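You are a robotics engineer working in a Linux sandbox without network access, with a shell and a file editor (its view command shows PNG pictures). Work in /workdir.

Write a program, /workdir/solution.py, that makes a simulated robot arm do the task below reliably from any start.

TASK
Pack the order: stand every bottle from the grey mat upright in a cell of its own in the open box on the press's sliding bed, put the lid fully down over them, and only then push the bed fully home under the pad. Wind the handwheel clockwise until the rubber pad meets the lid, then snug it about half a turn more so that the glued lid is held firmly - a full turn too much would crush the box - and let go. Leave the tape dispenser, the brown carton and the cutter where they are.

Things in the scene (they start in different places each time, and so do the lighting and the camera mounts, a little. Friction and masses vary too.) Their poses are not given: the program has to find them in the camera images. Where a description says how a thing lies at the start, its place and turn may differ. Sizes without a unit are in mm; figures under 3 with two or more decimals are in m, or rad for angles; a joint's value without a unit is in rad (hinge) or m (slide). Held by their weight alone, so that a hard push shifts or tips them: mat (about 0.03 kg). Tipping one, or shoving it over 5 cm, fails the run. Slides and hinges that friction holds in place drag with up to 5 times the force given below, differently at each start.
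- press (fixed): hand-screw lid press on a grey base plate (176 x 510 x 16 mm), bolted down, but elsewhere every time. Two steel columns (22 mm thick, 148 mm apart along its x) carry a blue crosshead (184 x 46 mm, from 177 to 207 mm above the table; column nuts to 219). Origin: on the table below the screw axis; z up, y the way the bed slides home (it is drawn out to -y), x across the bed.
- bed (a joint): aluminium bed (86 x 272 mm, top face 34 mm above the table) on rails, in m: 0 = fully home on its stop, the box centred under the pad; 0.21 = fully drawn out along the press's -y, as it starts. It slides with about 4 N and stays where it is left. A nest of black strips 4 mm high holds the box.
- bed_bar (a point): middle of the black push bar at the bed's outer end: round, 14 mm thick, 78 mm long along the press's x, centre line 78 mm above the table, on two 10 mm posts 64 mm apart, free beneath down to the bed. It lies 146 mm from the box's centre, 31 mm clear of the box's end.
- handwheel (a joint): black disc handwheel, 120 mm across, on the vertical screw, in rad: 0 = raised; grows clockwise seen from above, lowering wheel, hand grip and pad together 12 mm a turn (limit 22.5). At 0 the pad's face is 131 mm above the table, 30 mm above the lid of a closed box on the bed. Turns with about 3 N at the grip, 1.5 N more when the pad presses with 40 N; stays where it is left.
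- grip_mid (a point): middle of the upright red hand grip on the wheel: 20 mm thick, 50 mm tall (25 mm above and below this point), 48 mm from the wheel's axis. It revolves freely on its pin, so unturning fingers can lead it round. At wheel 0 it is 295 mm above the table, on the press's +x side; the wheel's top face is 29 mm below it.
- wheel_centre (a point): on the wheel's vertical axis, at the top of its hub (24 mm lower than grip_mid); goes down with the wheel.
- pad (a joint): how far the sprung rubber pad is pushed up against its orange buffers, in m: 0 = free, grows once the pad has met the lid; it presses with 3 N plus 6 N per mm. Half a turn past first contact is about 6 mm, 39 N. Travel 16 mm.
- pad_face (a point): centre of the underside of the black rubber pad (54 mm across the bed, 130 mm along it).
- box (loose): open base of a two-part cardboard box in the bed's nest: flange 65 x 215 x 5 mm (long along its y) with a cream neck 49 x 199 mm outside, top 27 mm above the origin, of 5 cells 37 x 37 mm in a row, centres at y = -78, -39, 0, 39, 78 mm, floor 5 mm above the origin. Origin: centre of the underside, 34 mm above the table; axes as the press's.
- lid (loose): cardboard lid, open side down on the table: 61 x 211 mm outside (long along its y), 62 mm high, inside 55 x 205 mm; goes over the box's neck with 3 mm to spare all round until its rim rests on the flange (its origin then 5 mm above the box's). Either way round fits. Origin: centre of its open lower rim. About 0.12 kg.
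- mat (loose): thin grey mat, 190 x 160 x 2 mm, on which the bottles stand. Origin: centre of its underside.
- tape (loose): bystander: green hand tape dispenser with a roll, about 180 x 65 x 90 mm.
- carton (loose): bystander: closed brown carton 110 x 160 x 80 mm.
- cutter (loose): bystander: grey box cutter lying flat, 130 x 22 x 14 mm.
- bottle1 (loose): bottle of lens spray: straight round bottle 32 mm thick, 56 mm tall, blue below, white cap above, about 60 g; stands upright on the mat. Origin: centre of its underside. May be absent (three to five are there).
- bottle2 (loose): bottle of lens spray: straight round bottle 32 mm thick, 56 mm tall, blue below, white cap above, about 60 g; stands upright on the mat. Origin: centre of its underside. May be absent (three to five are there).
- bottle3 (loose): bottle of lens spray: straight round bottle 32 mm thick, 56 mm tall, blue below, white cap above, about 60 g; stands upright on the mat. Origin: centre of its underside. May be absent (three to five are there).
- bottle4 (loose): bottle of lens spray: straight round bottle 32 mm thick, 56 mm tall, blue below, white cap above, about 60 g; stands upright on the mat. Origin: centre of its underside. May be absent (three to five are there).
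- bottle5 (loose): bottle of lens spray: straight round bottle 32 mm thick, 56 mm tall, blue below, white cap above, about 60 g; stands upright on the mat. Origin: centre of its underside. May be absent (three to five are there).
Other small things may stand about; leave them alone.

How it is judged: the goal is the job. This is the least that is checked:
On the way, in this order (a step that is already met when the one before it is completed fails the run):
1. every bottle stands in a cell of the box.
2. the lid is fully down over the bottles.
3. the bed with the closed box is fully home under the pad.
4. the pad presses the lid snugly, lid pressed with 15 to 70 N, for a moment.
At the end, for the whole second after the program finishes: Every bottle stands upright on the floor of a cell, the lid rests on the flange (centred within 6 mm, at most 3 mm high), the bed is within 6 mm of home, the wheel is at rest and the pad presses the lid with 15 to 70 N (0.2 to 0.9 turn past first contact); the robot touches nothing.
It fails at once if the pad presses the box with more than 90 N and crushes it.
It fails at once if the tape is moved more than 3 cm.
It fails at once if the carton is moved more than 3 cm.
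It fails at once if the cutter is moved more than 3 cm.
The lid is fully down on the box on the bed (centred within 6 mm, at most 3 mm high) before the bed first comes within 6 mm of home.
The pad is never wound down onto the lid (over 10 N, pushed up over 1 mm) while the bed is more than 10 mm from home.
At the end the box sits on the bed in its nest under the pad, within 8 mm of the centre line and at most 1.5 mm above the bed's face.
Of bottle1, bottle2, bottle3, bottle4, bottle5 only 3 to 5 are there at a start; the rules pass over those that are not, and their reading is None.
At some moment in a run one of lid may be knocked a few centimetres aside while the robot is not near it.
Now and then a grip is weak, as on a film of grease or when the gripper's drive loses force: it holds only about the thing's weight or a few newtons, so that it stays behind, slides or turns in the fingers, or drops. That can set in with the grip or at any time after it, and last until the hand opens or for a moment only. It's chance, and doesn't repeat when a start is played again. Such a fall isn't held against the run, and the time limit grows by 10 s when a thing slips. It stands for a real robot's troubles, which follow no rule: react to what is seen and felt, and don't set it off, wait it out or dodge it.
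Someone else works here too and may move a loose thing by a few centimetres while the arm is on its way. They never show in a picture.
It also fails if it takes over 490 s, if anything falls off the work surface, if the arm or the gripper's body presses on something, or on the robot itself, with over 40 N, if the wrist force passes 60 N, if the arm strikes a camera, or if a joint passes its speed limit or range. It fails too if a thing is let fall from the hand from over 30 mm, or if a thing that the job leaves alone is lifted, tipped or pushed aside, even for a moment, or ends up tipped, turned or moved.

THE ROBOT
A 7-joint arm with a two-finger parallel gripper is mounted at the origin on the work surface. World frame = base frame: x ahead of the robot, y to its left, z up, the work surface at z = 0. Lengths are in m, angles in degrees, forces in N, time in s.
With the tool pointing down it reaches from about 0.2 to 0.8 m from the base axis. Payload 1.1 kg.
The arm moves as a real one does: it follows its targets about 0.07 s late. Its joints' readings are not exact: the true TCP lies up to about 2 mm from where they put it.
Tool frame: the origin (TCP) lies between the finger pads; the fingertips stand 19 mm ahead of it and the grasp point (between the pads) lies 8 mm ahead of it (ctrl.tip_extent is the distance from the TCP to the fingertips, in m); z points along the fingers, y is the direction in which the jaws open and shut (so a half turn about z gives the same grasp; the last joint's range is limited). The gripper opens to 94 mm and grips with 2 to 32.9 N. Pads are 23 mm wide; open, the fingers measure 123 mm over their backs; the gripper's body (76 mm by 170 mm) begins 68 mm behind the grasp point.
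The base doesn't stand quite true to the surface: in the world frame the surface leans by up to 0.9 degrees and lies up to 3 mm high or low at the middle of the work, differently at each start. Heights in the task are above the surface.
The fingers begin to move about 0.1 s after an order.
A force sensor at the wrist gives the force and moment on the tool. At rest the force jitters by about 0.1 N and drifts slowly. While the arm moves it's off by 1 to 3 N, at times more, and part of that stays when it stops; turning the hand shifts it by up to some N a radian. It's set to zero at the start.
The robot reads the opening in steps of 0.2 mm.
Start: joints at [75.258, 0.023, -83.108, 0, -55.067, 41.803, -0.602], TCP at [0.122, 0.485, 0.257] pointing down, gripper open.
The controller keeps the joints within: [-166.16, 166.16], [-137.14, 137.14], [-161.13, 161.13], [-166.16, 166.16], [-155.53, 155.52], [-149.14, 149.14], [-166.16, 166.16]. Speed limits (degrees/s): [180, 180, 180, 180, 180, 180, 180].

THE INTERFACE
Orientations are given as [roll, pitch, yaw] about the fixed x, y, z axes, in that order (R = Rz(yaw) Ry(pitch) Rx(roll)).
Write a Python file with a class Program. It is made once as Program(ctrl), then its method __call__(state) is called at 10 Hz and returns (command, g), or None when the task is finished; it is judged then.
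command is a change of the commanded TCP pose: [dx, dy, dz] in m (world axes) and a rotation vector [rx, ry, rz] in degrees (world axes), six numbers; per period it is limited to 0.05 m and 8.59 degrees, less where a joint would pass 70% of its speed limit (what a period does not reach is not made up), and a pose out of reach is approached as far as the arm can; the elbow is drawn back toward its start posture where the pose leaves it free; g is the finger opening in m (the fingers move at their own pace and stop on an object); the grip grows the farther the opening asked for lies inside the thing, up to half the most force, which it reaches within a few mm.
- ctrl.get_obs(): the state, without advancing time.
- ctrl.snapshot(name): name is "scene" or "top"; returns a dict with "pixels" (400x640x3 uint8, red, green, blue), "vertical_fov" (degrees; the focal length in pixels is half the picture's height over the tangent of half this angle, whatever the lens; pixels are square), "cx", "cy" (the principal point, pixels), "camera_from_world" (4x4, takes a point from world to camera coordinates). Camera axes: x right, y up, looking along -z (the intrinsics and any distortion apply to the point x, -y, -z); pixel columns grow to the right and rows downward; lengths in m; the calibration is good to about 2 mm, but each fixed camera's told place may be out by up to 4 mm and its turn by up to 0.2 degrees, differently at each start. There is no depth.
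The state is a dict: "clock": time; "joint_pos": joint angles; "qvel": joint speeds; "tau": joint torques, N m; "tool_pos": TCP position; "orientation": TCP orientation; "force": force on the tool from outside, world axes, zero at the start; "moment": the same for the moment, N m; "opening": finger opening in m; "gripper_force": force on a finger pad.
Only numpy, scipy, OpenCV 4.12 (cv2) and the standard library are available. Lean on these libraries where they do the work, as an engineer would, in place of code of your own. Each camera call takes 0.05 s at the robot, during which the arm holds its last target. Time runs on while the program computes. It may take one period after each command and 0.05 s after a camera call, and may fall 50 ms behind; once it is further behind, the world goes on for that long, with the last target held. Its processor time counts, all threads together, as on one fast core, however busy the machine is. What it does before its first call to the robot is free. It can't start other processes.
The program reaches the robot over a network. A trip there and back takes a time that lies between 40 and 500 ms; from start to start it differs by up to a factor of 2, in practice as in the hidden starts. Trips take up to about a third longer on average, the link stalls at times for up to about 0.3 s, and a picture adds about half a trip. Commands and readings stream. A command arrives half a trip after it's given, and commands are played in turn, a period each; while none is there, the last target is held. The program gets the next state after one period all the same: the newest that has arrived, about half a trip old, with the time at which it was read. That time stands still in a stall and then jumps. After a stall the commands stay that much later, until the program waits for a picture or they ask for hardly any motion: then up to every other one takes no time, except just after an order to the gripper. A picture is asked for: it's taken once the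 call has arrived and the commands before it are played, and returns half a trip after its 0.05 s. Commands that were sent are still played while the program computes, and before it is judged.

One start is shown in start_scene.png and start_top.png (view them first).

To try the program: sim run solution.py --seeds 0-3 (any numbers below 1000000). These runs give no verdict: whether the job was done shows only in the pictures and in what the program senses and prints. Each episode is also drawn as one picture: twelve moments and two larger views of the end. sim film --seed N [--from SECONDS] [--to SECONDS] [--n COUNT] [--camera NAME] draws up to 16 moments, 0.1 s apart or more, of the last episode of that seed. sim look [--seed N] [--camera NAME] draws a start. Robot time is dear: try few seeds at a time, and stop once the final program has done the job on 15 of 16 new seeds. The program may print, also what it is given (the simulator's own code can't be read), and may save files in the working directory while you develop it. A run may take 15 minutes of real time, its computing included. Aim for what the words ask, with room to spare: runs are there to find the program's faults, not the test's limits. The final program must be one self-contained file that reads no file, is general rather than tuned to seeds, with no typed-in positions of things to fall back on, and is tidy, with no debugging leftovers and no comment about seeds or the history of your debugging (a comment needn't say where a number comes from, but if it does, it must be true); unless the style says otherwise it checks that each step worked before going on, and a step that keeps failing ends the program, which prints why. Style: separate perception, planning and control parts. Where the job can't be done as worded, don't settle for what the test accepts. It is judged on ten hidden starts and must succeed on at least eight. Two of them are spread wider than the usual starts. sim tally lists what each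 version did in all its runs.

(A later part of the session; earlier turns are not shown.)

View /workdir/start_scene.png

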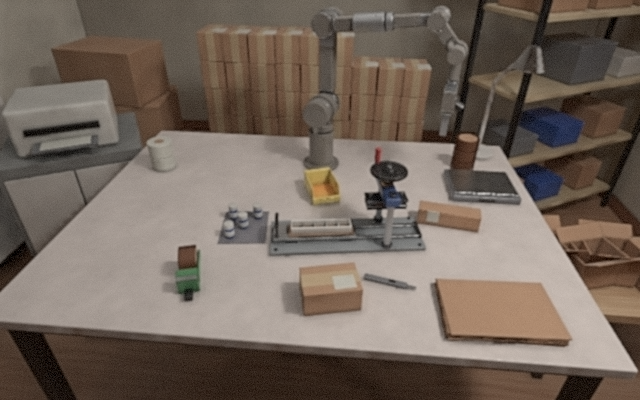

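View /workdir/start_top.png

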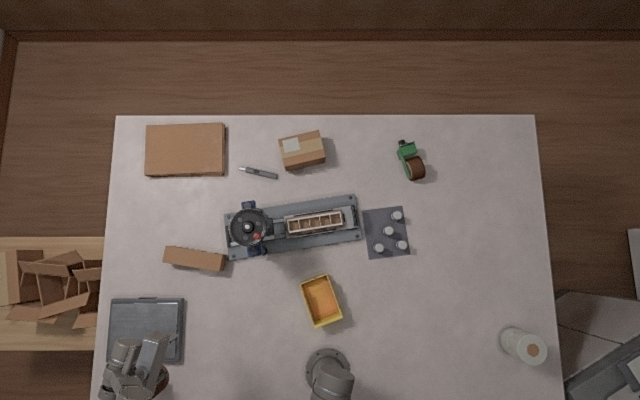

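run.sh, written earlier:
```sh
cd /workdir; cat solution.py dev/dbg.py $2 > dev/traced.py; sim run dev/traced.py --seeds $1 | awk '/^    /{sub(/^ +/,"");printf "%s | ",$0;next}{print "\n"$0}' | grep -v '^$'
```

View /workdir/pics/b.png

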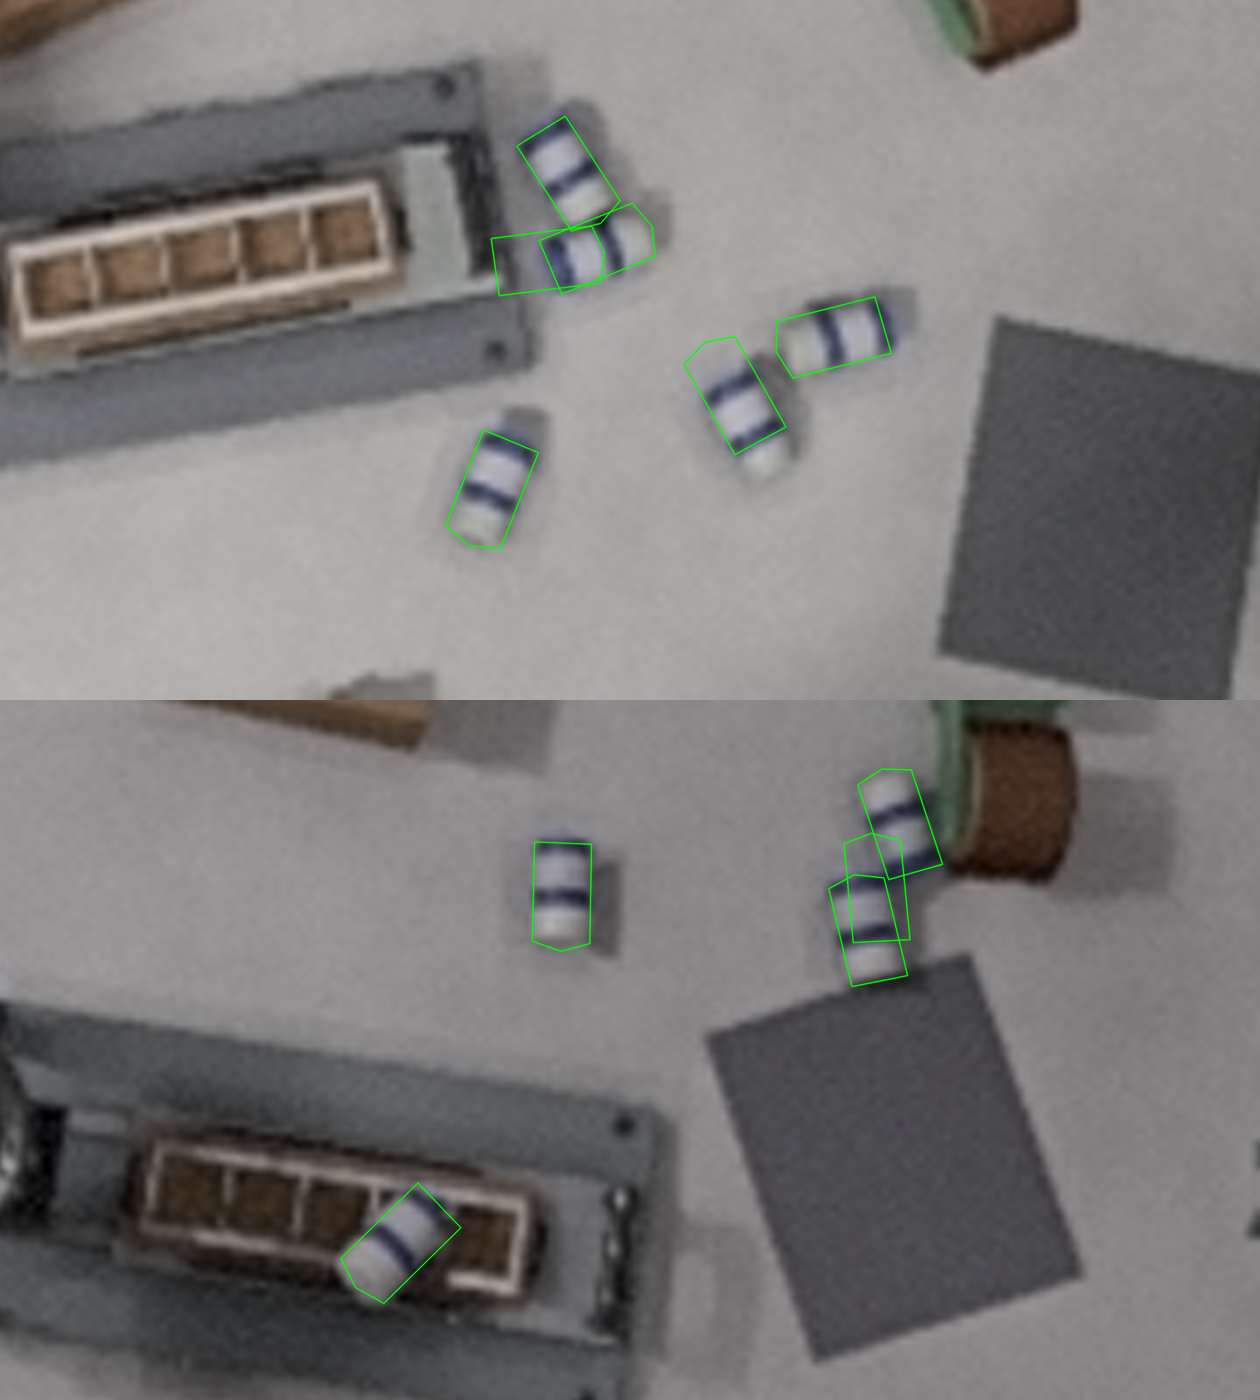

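```bash
cd /workdir; cat > dev/ed.py <<'E'
s=open('/workdir/solution.py').read()
def cut(a,b,new):
    global s
    i=s.index(a);j=s.index(b,i);s=s[:i]+new+s[j:]
def rep(a,b):
    global s
    assert s.count(a)==1,(s.count(a),a)
    s=s.replace(a,b)
def save(): open('/workdir/solution.py','w').write(s)
E
PYTHONPATH=dev python3 - <<'E'
from ed import *
cut("def band_contrast","def find_standing_strays",'''def band_contrast(view, feet, axis):
    """How clearly the blue and white bands of a bottle show, for each of some foot points."""
    facing = view.eye - feet
    facing -= np.outer(facing @ axis, axis)
    surface = feet + BOTTLE_RADIUS * facing / np.linalg.norm(facing, axis=-1, keepdims=True)
    across = np.cross(surface - feet, axis)
    contrast = 0.0
    for side in (-0.55, 0.0, 0.55):
        points = (surface + side * across)[:, None] + np.outer(BOTTLE_BANDS, axis)
        zones = np.array([4 * view.sample(view.warmth, points).clip(None, 0),
                          np.log(view.sample(view.grey, points).clip(1))])
        steps = (zones[..., [1, 1, 3]] - zones[..., [0, 2, 2]]).min(0)      # both darker and bluer
        contrast += (steps.min(1) + steps.mean(1)) / 6
    return contrast


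''')
rep('''    return [foot for foot in feet
            if band_contrast(side, foot + nearby, np.tile(Z, (len(nearby), 1))).max() > 0.12
            and side.sample(side.warmth, foot + nearby + BOTTLE_BANDS[2] * Z).min() < -0.1]''',
'''    return [foot for foot in feet if band_contrast(side, foot + nearby, Z).max() > 0.08]''')
cut("    blue = (view.sample(view.warmth, lattice) < -0.2)","def filled_cells",'''    crosshead = (np.abs(lattice[..., 0]) < 0.16) & (np.abs(lattice[..., 1] - 0.03) < 0.07)
    blue = (view.sample(view.warmth, lattice) < -0.25) & ~crosshead
    centres = lattice[ndimage.binary_dilation(blue, iterations=3)]
    if not len(centres):
        return []
    axes, middle = circle(24), BOTTLE_BANDS[1]
    scores = np.array([band_contrast(view, centres - middle * axis, axis) for axis in axes])
    found = []
    while scores.max() > 0.4:
        k, i = np.unravel_index(scores.argmax(), scores.shape)
        distance = np.linalg.norm((centres - centres[i])[:, :2], axis=1)
        weights = (scores - 0.75 * scores[k, i]).clip(0) * (distance < 0.012) * (axes @ axes[k] > 0.5)[:, None]
        label = np.r_[np.average(centres, 0, weights.sum(0))[:2], centres[i, 2]]
        axis = weights.sum(1) @ axes
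        axis = toward_cap(view, label, axis / np.linalg.norm(axis))
        found.append((label + (BOTTLE_HEIGHT / 2 - middle) * axis, np.arctan2(axis[1], axis[0])))
        scores[:, distance < 0.033] = 0
    return found


def toward_cap(view, label, axis):
    """The axis or its opposite: the cap is the end that is shaded across like the white label."""
    section = np.linspace(-0.019, 0.019, 15)[:, None] * np.cross(Z, axis)
    section[:, 2] = np.sqrt((BOTTLE_RADIUS ** 2 - (section ** 2).sum(1)).clip(0))

    def shading(along):
        return np.log(view.sample(view.grey, label + along * axis + section).clip(1))

    def mismatch(sign):
        difference = np.array([shading(sign * along) - shading(0.0) for along in (0.026, 0.030, 0.033)])
        return np.abs(difference).mean() + 2 * difference.std(1).mean()

    return min((1, -1), key=mismatch) * axis


''')
rep('''        spot = maximise(contrast, spot, [width, width, 8 * width])
''','''        starts = (spot + side * turn(spot[2])[:, 0] for side in (0.0, 0.005, -0.005))
        spot = max((maximise(contrast, s, [width, width, 8 * width]) for s in starts), key=contrast)
''')
rep("margin = min(0.03,","margin = min(0.025,")
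rep("np.clip(end.pos[1], -0.17, 0.17)","np.clip(end.pos[1], -0.175, 0.175)")
rep("FINGER_ROOM = 0.018 ","FINGER_ROOM = 0.020 ")
save()
E
sed -i 's/turn(h)\[None,:,0\]/turn(h)[:,0]/; s/(T.pick,T.place,T.width),time.process_time()-t/(T.pick[1:],T.width)/' dev/t5.py
python3 dev/t5.py data/drop?.pkl data/r[34]*.pkl data/r24*.pkl | sed 's/np.float64//g'; cp pics/a.png pics/b.png; python3 dev/t1.py | cut -d']' -f3-
```

View /workdir/pics/b.png

```text
data/dropA.pkl ['5/5/0/0', '4/4/1/0', '3/3/2/0', '2/2/2/0', '1/1/4/0', '1/1/4/0', '0/0/5/0'] 0.03 0.10
[-0.1  -0.54  0.02] 1.6186419736565774 [0.86] (((4.760234627246371), -0.7), 0.032)
[-0.03 -0.43  0.02] -1.3885395443904687 [0.89] (((1.7530531091993247), -0.7), 0.032)
[-0.14 -0.49  0.02] -2.7747118221219553 [0.56] (((0.3668808314678378), -0.7), 0.032)
[ 0.02 -0.42  0.02] -2.951120534406929 [0.51] (((4.902861099567554), 0.0), 0.056)
[-0.15 -0.34  0.02] 2.521111087336918 [0.52] (((2.521111087336918), 0.7), 0.032)
data/dropB.pkl ['4/4/0/0', '3/3/1/1', '2/2/2/1', '1/1/3/1', '0/0/4/1'] 0.02 0.15
[ 0.27 -0.49  0.02] 0.34627999310096114 [0.9] (((5.058668973485651), 0.0), 0.056)
[ 0.2  -0.31  0.02] -3.019182496179759 [0.79] (((3.264002810999827), 0.7), 0.032)
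[ 0.22 -0.48  0.02] 0.070718094084279 [0.71] (((4.783107074468969), 0.0), 0.056)
[-0.01 -0.24  0.08] 2.5413391583370526 [0.42] (((5.682931811926846), -0.7), 0.032)
data/r36929.pkl ['3/3/0/0', '2/2/0/1', '1/1/0/2', '0/0/0/3', '0/0/0/3', '0/0/0/3'] 0.00 0.08
data/r42380.pkl ['4/4/0/0', '3/3/0/1', '2/2/0/2', '1/1/0/3', '0/0/0/4', '0/0/0/4', '0/0/0/4'] 0.00 0.10
data/r43468.pkl ['4/4/0/0', '3/3/0/1', '2/2/0/2', '1/1/0/3', '1/1/0/3', '0/0/0/4', '0/0/0/4', '0/0/0/4'] 0.00 0.08
data/r46411.pkl ['3/2/0/0', '2/1/0/1', '1/1/0/2', '0/0/0/3', '0/0/0/3', '0/0/0/3'] 0.00 0.10
data/r48381.pkl ['4/4/0/0', '4/4/0/0', '3/3/0/1', '2/2/0/2', '1/1/0/3', '0/0/0/4', '0/0/0/4', '0/0/0/4'] 0.00 0.10
data/r24310.pkl ['3/3/0/0', '2/2/0/1', '1/1/0/2', '0/0/0/3', '0/0/0/3', '0/0/0/3'] 0.00 0.08
 3 0 [-0.083  0.335 -0.25 ] 5.52 yaw 4.46 pitch 0.00 4 0.16 t 0.46 0.08
 5 0 [-0.062  0.244 -0.269] 2.44 yaw 4.44 pitch 0.00 4 0.16 t 0.42 0.08
 4 0 [-0.079  0.248  0.107] 4.33 yaw 1.68 pitch 0.00 4 0.16 t 0.42 0.09
 3 0 [ 0.052  0.287 -0.735] 3.80 yaw 3.98 pitch 0.00 4 0.16 t 0.43 0.10
 4 0 [-0.089  0.283 -1.567] 3.74 yaw 3.15 pitch 0.00 4 0.16 t 0.44 0.10
 4 0 [-0.191  0.153 -0.811] 2.62 yaw 3.90 pitch 0.00 4 0.16 t 0.46 0.07
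 3 0 [-0.189  0.196 -0.822] 3.84 yaw 3.89 pitch 0.00 4 0.16 t 0.44 0.07
 4 0 [-0.195  0.338  0.096] 5.86 yaw 1.67 pitch 0.00 4 0.16 t 0.43 0.08
 3 0 [-0.194  0.037  0.292] 4.47 yaw 1.86 pitch 0.00 4 0.16 t 0.43 0.08
 4 0 [-0.177  0.115  0.246] 5.52 yaw 1.82 pitch 0.00 4 0.16 t 0.43 0.08
 4 0 [-0.167  0.258 -0.393] 0.80 yaw 4.32 pitch 0.00 4 0.16 t 0.44 0.07
 4 0 [-0.047  0.249 -0.135] 5.48 yaw 4.58 pitch 0.00 4 0.16 t 0.44 0.08
 5 0 [-0.178  0.071  0.513] 1.92 yaw 2.08 pitch 0.00 4 0.16 t 0.45 0.09
 5 0 [-0.169  0.262 -1.321] 3.18 yaw 3.39 pitch 0.00 4 0.16 t 0.43 0.08
 5 0 [-0.168  0.224 -0.031] 3.32 yaw 1.54 pitch 0.00 4 0.16 t 0.43 0.10
 5 0 [-0.088  0.239  0.196] 0.91 yaw 1.77 pitch 0.00 4 0.16 t 0.43 0.09
 5 0 [-0.011  0.262  0.184] 5.06 yaw 1.75 pitch 0.00 4 0.16 t 0.43 0.10
 4 0 [-0.265  0.141 -0.535] 2.23 yaw 4.18 pitch 0.00 4 0.16 t 0.42 0.07
 5 0 [-0.084  0.237  0.043] 2.90 yaw 1.61 pitch 0.00 4 0.16 t 0.44 0.10
 5 0 [-0.074  0.243 -0.829] 2.86 yaw 3.88 pitch 0.00 4 0.16 t 0.44 0.09
```

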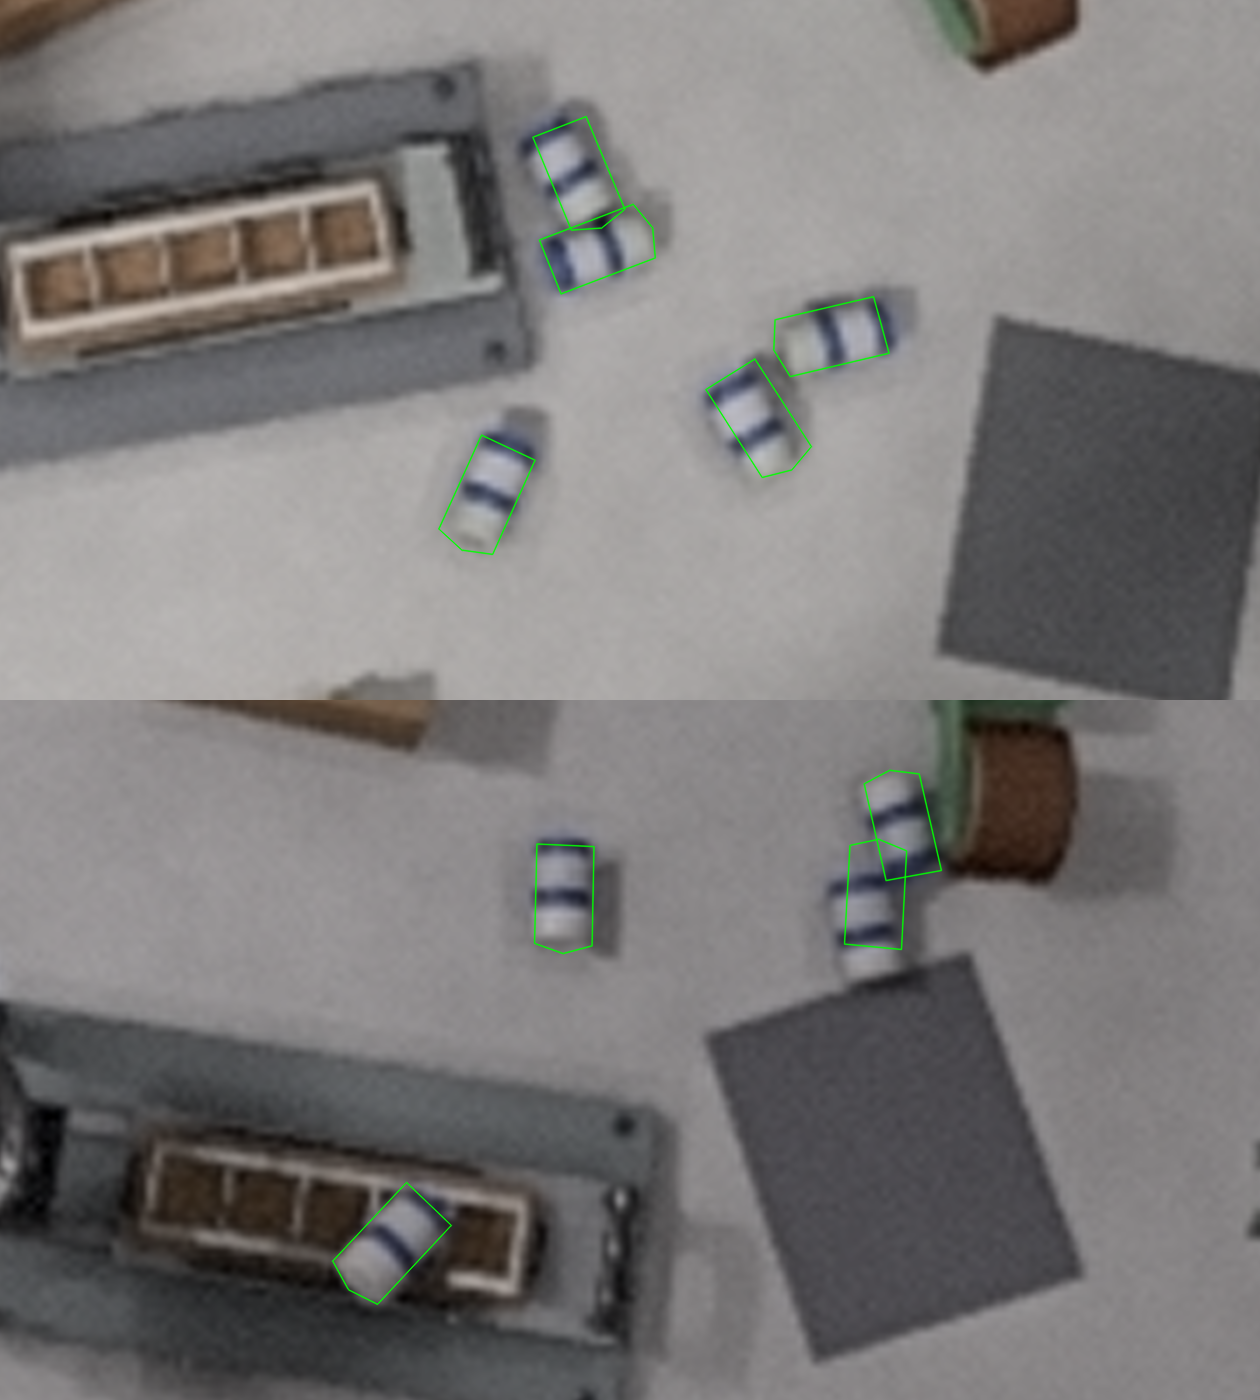

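```bash
cd /workdir; PYTHONPATH=dev python3 - <<'E'
from ed import *
cut("        distance = np.linalg.norm((centres - centres[i])","def toward_cap",'''        label, axis = refine_bands(view, centres[i], np.arctan2(axes[k, 1], axes[k, 0]))
        axis = toward_cap(view, label, axis)
        found.append((label + (BOTTLE_HEIGHT / 2 - middle) * axis, np.arctan2(axis[1], axis[0])))
        scores[:, np.linalg.norm((centres - centres[i])[:, :2], axis=1) < 0.033] = 0
    return found


def refine_bands(view, label, heading):
    """Middle of a lying bottle's label and its axis, from the blue bands on either side."""
    arc = BOTTLE_RADIUS * np.roll(circle(20)[1:10], 1, axis=1) + label[2] * Z
    arcs = arc + (BOTTLE_BANDS[:3] - BOTTLE_BANDS[1])[:, None, None] * X

    def blueness(spot):
        return -view.sample(view.warmth, placed(spot, arcs)).clip(-0.4, 0).mean(1) @ [1, -0.5, 1]

    spot = maximise(blueness, np.array([*label[:2], heading]), [0.002, 0.002, 0.1])
    return np.array([*spot[:2], label[2]]), turn(spot[2])[:, 0]


''')
cut("    for width in (0.005, 0.002):","def find_crank_angle",'''    def fit(image, width, starts):
        image = cv2.GaussianBlur(image, (0, 0), 250 * width)
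        pairs = np.array([points + width * normals, points - width * normals])

        def contrast(s):
            outer, inner = view.sample(image, placed(s, pairs))
            return np.linalg.norm(outer - inner, axis=1).mean()

        return max((maximise(contrast, s, [width, width, 8 * width]) for s in starts), key=contrast)

    # Warmth keeps the first fit off the edges of shadows; brightness is sharper.
    starts = [spot + side * turn(spot[2])[:, 0] for side in (0.0, 0.005, -0.005)]
    return fit(view.rgb, 0.002, [fit(np.dstack([view.rgb, 200 * view.warmth]), 0.004, starts)])


''')
save()
E
python3 dev/t5.py data/drop?.pkl | sed 's/np.float64//g'; cp pics/a.png pics/b.png; python3 dev/t1.py | cut -d']' -f3
cat > dev/drop.py <<'E'

_n={}
def _carry(self,path,width):
    arm=self.arm;key=round(width,3);n=_n[key]=_n.get(key,-1)+1
    rs=np.random.RandomState(int(abs(PICS[0][2]['camera_from_world'][0,3])*1e6)+int(key*1e3))
    k=(rs.randint(4,26) if width<.04 else rs.randint(4,50)) if n==0 and key!=.056 else 999
    if k<999:print('DROP',k)
    i=0
    for c in _oc(self,path,width):
        i+=1
        yield (c[0],width+.004) if k<=i<k+4 else c
    if k<999: yield from arm.wait()
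    return arm.holds(width)
_oc=Job.carry;Job.carry=_carry
E
sed -i "s/and not(name=='carry' and r is True)/and not(name in('carry','grasp') and r)/" dev/dbg.py
time bash dev/run.sh 8-11 dev/drop.py
```

View /workdir/pics/b.png

```text
data/dropA.pkl ['5/5/0/0', '4/4/1/0', '3/3/2/0', '2/2/2/0', '1/1/4/0', '1/1/4/0', '0/0/5/0'] 0.04 0.11
[-0.1  -0.54  0.02] 1.6439855565461023 [0.88] (((4.7855782101358955), -0.7), 0.032)
[-0.03 -0.43  0.02] -1.4274896915652098 [0.83] (((1.7141029620245831), -0.7), 0.032)
[-0.14 -0.49  0.02] -2.8312350437525913 [0.77] (((0.31035760983720184), -0.7), 0.032)
[ 0.01 -0.42  0.02] -2.7662664474062724 [0.85] (((1.9461225329784173), 0.0), 0.056)
[-0.15 -0.34  0.02] 2.55669218760512 [0.91] (((2.55669218760512), 0.7), 0.032)
data/dropB.pkl ['4/4/0/0', '3/3/1/1', '2/2/2/1', '1/1/3/1', '0/0/4/1'] 0.03 0.17
[ 0.26 -0.48  0.02] 0.5097517732766762 [0.83] (((5.222140753661366), 0.0), 0.056)
[ 0.2  -0.3   0.02] -2.994102512986227 [0.77] (((3.289082794193359), 0.7), 0.032)
[ 0.21 -0.48  0.02] -2.8772299485795085 [0.92] (((0.2643627050102846), -0.7), 0.032)
[-0.01 -0.24  0.08] 2.55090492180025 [0.65] (((5.692497575390043), -0.7), 0.032)
 3 0 [-0.083  0.335 -0.253
 5 0 [-0.062  0.244 -0.27 
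 4 0 [-0.079  0.248  0.107
 3 0 [ 0.052  0.287 -0.735
 4 0 [-0.089  0.283 -1.567
 4 0 [-0.191  0.152 -0.811
 3 0 [-0.184  0.2   -0.824
 4 0 [-0.195  0.338  0.097
 3 0 [-0.194  0.037  0.293
 4 0 [-0.177  0.116  0.246
 4 0 [-0.167  0.259 -0.394
 4 0 [-0.048  0.249 -0.133
 5 0 [-0.178  0.071  0.513
 5 0 [-0.169  0.262 -1.321
 5 0 [-0.168  0.224 -0.032
 5 0 [-0.088  0.239  0.193
 5 0 [-0.009  0.249  0.197
 4 0 [-0.265  0.141 -0.534
 5 0 [-0.084  0.237  0.043
 5 0 [-0.074  0.243 -0.829
seed 8: ran (386.4 s, 1.68 s of it while the program computed)
  peaks (forces smoothed over 0.04 s; joint_speed as a share of its limit): {'wrist_N': 30.08, 'joint_speed': 0.37}; upsets: ['lid knocked at 27.4 s']
  printed:
26 feel [ 0.3 15.7  0.7] F6 | 35 feel [ 0.2  0.3 12.2] F8 | 43 feel [ 0.2  0.7 13.3] F5 | 50 feel [ 0.3  0.3 13.1] F5 | 51 survey lag 1.06 shift [1.8 1.2 0. ] play [-0.6 -0.5 -0. ] tilt [0.4 0.1] org [550.  254.    0.5] F14 | DROP 24 | The load slipped from the fingers. | 68 carry False F4 | 101 feel [-0.2  0.9 27.2] F25 | 108 feel [ 1.6 -4.5 31.8] F11 | 115 feel [ 0.5  1.3 31.8] F7 | 120 feel [ 0.4  0.7 28.1] F6 | 128 feel [ 0.2  1.6 26.3] F7 | 134 feel [ 0.4  0.6 17.5] F6 | 135 insert [0. 6. 0.] F27 | 162 feel [-0.5  0.5 23. ] F12 | 169 feel [ 0.4 -0.6 23.4] F4 | 178 feel [ 1.9  2.  23.1] F14 | 184 feel [-0.6 -0.3 22.9] F8 | 191 feel [ 1.  -0.9 22.6] F4 | 197 feel [ 1.1 -0.1 24.7] F7 | 205 feel [ 2.7  2.1 26.8] F14 | 213 feel [-0.3  0.1 24.1] F3 | 217 feel [ 0.1  0.6 24.4] F3 | 221 feel [ 0.7  0.1 25.8] F7 | 225 feel [ 0.6  1.  23.3] F8 | 226 insert None F18 | 238 feel [-0.1 -0.4  9.1] F4 | 265 feel [-0.4  1.  23.1] F11 | 273 feel [ 0.9 -1.3 23.3] F7 | 281 feel [ 0.9  1.9 24.3] F11 | 287 feel [-0.1  1.3 23.5] F3 | 291 feel [ 0.8  1.7 23.5] F3 | 297 feel [ 1.1 -0.8 24.8] F3 | 305 feel [ 0.2  1.2 25.9] F15 | 311 feel [ 0.  -0.4 24.5] F3 | 315 feel [ 0.2  0.5 25. ] F3 | 319 feel [ 0.6  0.  28.4] F4 | 324 feel [ 0.3  0.4 22.4] F6 | 324 insert None F19 | 337 feel [0.2 0.2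 8.9] F3 | 368 feel [-1.7  0.9 18.1] F28 | 369 insert [0. 0. 0.] F31 | Stopped: only 0 of 3 bottles could be found, grasped and packed. | saved r9134 | 
seed 9: ran (294.12 s, 1.06 s of it while the program computed)
  peaks (forces smoothed over 0.04 s; joint_speed as a share of its limit): {'wrist_N': 34.37, 'joint_speed': 0.37}; upsets: ['lid knocked at 46.0 s', 'lid was moved 22 mm at 190.0 s']
  printed:
21 feel [ 0.1 12.5  0.7] F5 | 29 feel [ 0.1  0.7 11.2] F7 | 35 feel [ 0.2  0.6 12.8] F6 | 41 feel [ 0.3 -0.1 12.1] F5 | 42 survey lag 0.70 shift [-3.1 -0.6  0. ] play [-0.4  1.  -0. ] tilt [0.7 0.3] org [638.  201.2  -1.3] F20 | DROP 14 | The load slipped from the fingers. | 56 carry False F3 | Picking up a fallen bottle. | 84 feel [-0.  -0.1  8.4] F4 | 109 feel [0.3 0.1 3.9] F5 | 110 insert [0. 0. 0.] F14 | 133 feel [-0.   0.1  4. ] F4 | 134 insert [0. 0. 0.] F13 | 155 feel [ 0.  -0.6  4. ] F3 | 156 insert [0. 0. 0.] F11 | 178 feel [-0.2 -0.3  4. ] F5 | 179 insert [0. 0. 0.] F11 | The lid has been moved. | DROP 48 | 222 feel [-0.2  0.2  4.4] F7 | 223 insert [0. 0. 0.] F13 | 232 feel [-0.2  0.4 42.9] F8 | 245 feel [ -0.5 -33.4  -0.3] F16 | 245 push_bed None F21 | 255 feel [-0.1 -0.6 37.2] F4 | 255 measure_wheel 5.45 F21 | 280 crank 18.85 F35 | 291 feel [-0.1 -1.  12. ] F4 | 291 measure_wheel 18.71 F7 | Done: the order is packed and pressed. | saved r56073 | 
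seed 10: ran (315.27 s, 0.93 s of it while the program computed)
  peaks (forces smoothed over 0.04 s; joint_speed as a share of its limit): {'wrist_N': 24.34, 'joint_speed': 0.37}; upsets: ['lid knocked at 55.2 s']
  printed:
25 feel [ 0.1 13.4  0.6] F5 | 33 feel [ 0.1  0.3 13.4] F6 | 40 feel [ 0.1  0.2 15.2] F5 | 46 feel [ 0.   0.5 15.9] F6 | 46 survey lag 0.92 shift [ 2. -0.  0.] play [-0.5  0.4  0. ] tilt [ 0.7 -0.3] org [567.2 219.7   3.6] F18 | DROP 12 | The load slipped from the fingers. | 62 carry False F2 | 87 feel [ 0.1 -0.5  4.7] F3 | 88 insert [0. 0. 0.] F14 | 114 feel [ 0.2 -0.   4.6] F10 | 115 insert [0. 0. 0.] F16 | 141 feel [ 0.2 -0.   4.1] F8 | 142 insert [0. 0. 0.] F14 | 167 feel [0.3 0.1 4.2] F6 | 169 insert [0. 0. 0.] F15 | DROP 21 | The load slipped from the fingers. | 195 carry False F4 | 233 feel [0.1 0.6 4.6] F4 | 234 insert [0. 0. 0.] F19 | 243 feel [-0.1  0.8 43. ] F8 | 257 feel [ -0.4 -32.6   0.9] F19 | 257 push_bed None F23 | 267 feel [ 0.1 -0.2 46.4] F4 | 267 measure_wheel 0.84 F25 | 299 crank 18.85 F24 | 312 feel [ 0.1  0.  12.4] F5 | 312 measure_wheel 18.64 F6 | Done: the order is packed and pressed. | saved r13592 | 
seed 11: ran (391.28 s, 1.05 s of it while the program computed)
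  peaks (forces smoothed over 0.04 s; joint_speed as a share of its limit): {'wrist_N': 30.6, 'joint_speed': 0.4}; upsets: ['lid knocked at 30.2 s']
  printed:
24 feel [-0.1 15.7  0.5] F6 | 33 feel [ 0.   0.4 11.1] F6 | 42 feel [ 0.1  0.2 10.5] F6 | 50 feel [0.  0.6 9.7] F4 | 50 survey lag 0.93 shift [6.2 1.6 0. ] play [-0.6  0.   0. ] tilt [-0.2  0.3] org [649.8 220.9  -2.6] F18 | DROP 25 | The load slipped from the fingers. | 67 carry False F3 | Picking up a fallen bottle. | 104 feel [-0.1 -0.3  7.7] F5 | 135 insert [0. 0. 0.] F2 | 162 feel [ 0.5 -0.2  4.1] F8 | 163 insert [0. 0. 0.] F12 | 192 feel [ 0.2 -0.8  1.7] F5 | 194 insert [0. 0. 0.] F9 | 220 feel [ 0.2 -0.6  4.1] F7 | 221 insert [0. 0. 0.] F12 | 247 feel [ 0.4 -0.6  4.2] F6 | 248 insert [0. 0. 0.] F13 | DROP 11 | The load slipped from the fingers. | 272 carry False F3 | 309 feel [0.1 0.4 4.6] F3 | 311 insert [0. 0. 0.] F14 | 320 feel [ 0.2  0.2 43. ] F8 | 333 feel [ -1.5 -33.8   1.6] F12 | 333 push_bed None F17 | 344 feel [ 0.3 -0.1 44.3] F5 | 344 measure_wheel 1.88 F16 | 374 crank 18.85 F31 | 388 feel [ 0.2 -0.4 12.3] F4 | 388 measure_wheel 18.64 F6 | Done: the order is packed and pressed. | saved r61498 | 
seed 8 drawn, picture: /workdir/pics/film_35_8.png
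seed 9 drawn, picture: /workdir/pics/film_35_9.png
seed 10 drawn, picture: /workdir/pics/film_35_10.png
seed 11 drawn, picture: /workdir/pics/film_35_11.png
4 run

real	4m25.158s
user	0m0.032s
sys	0m0.005s
```

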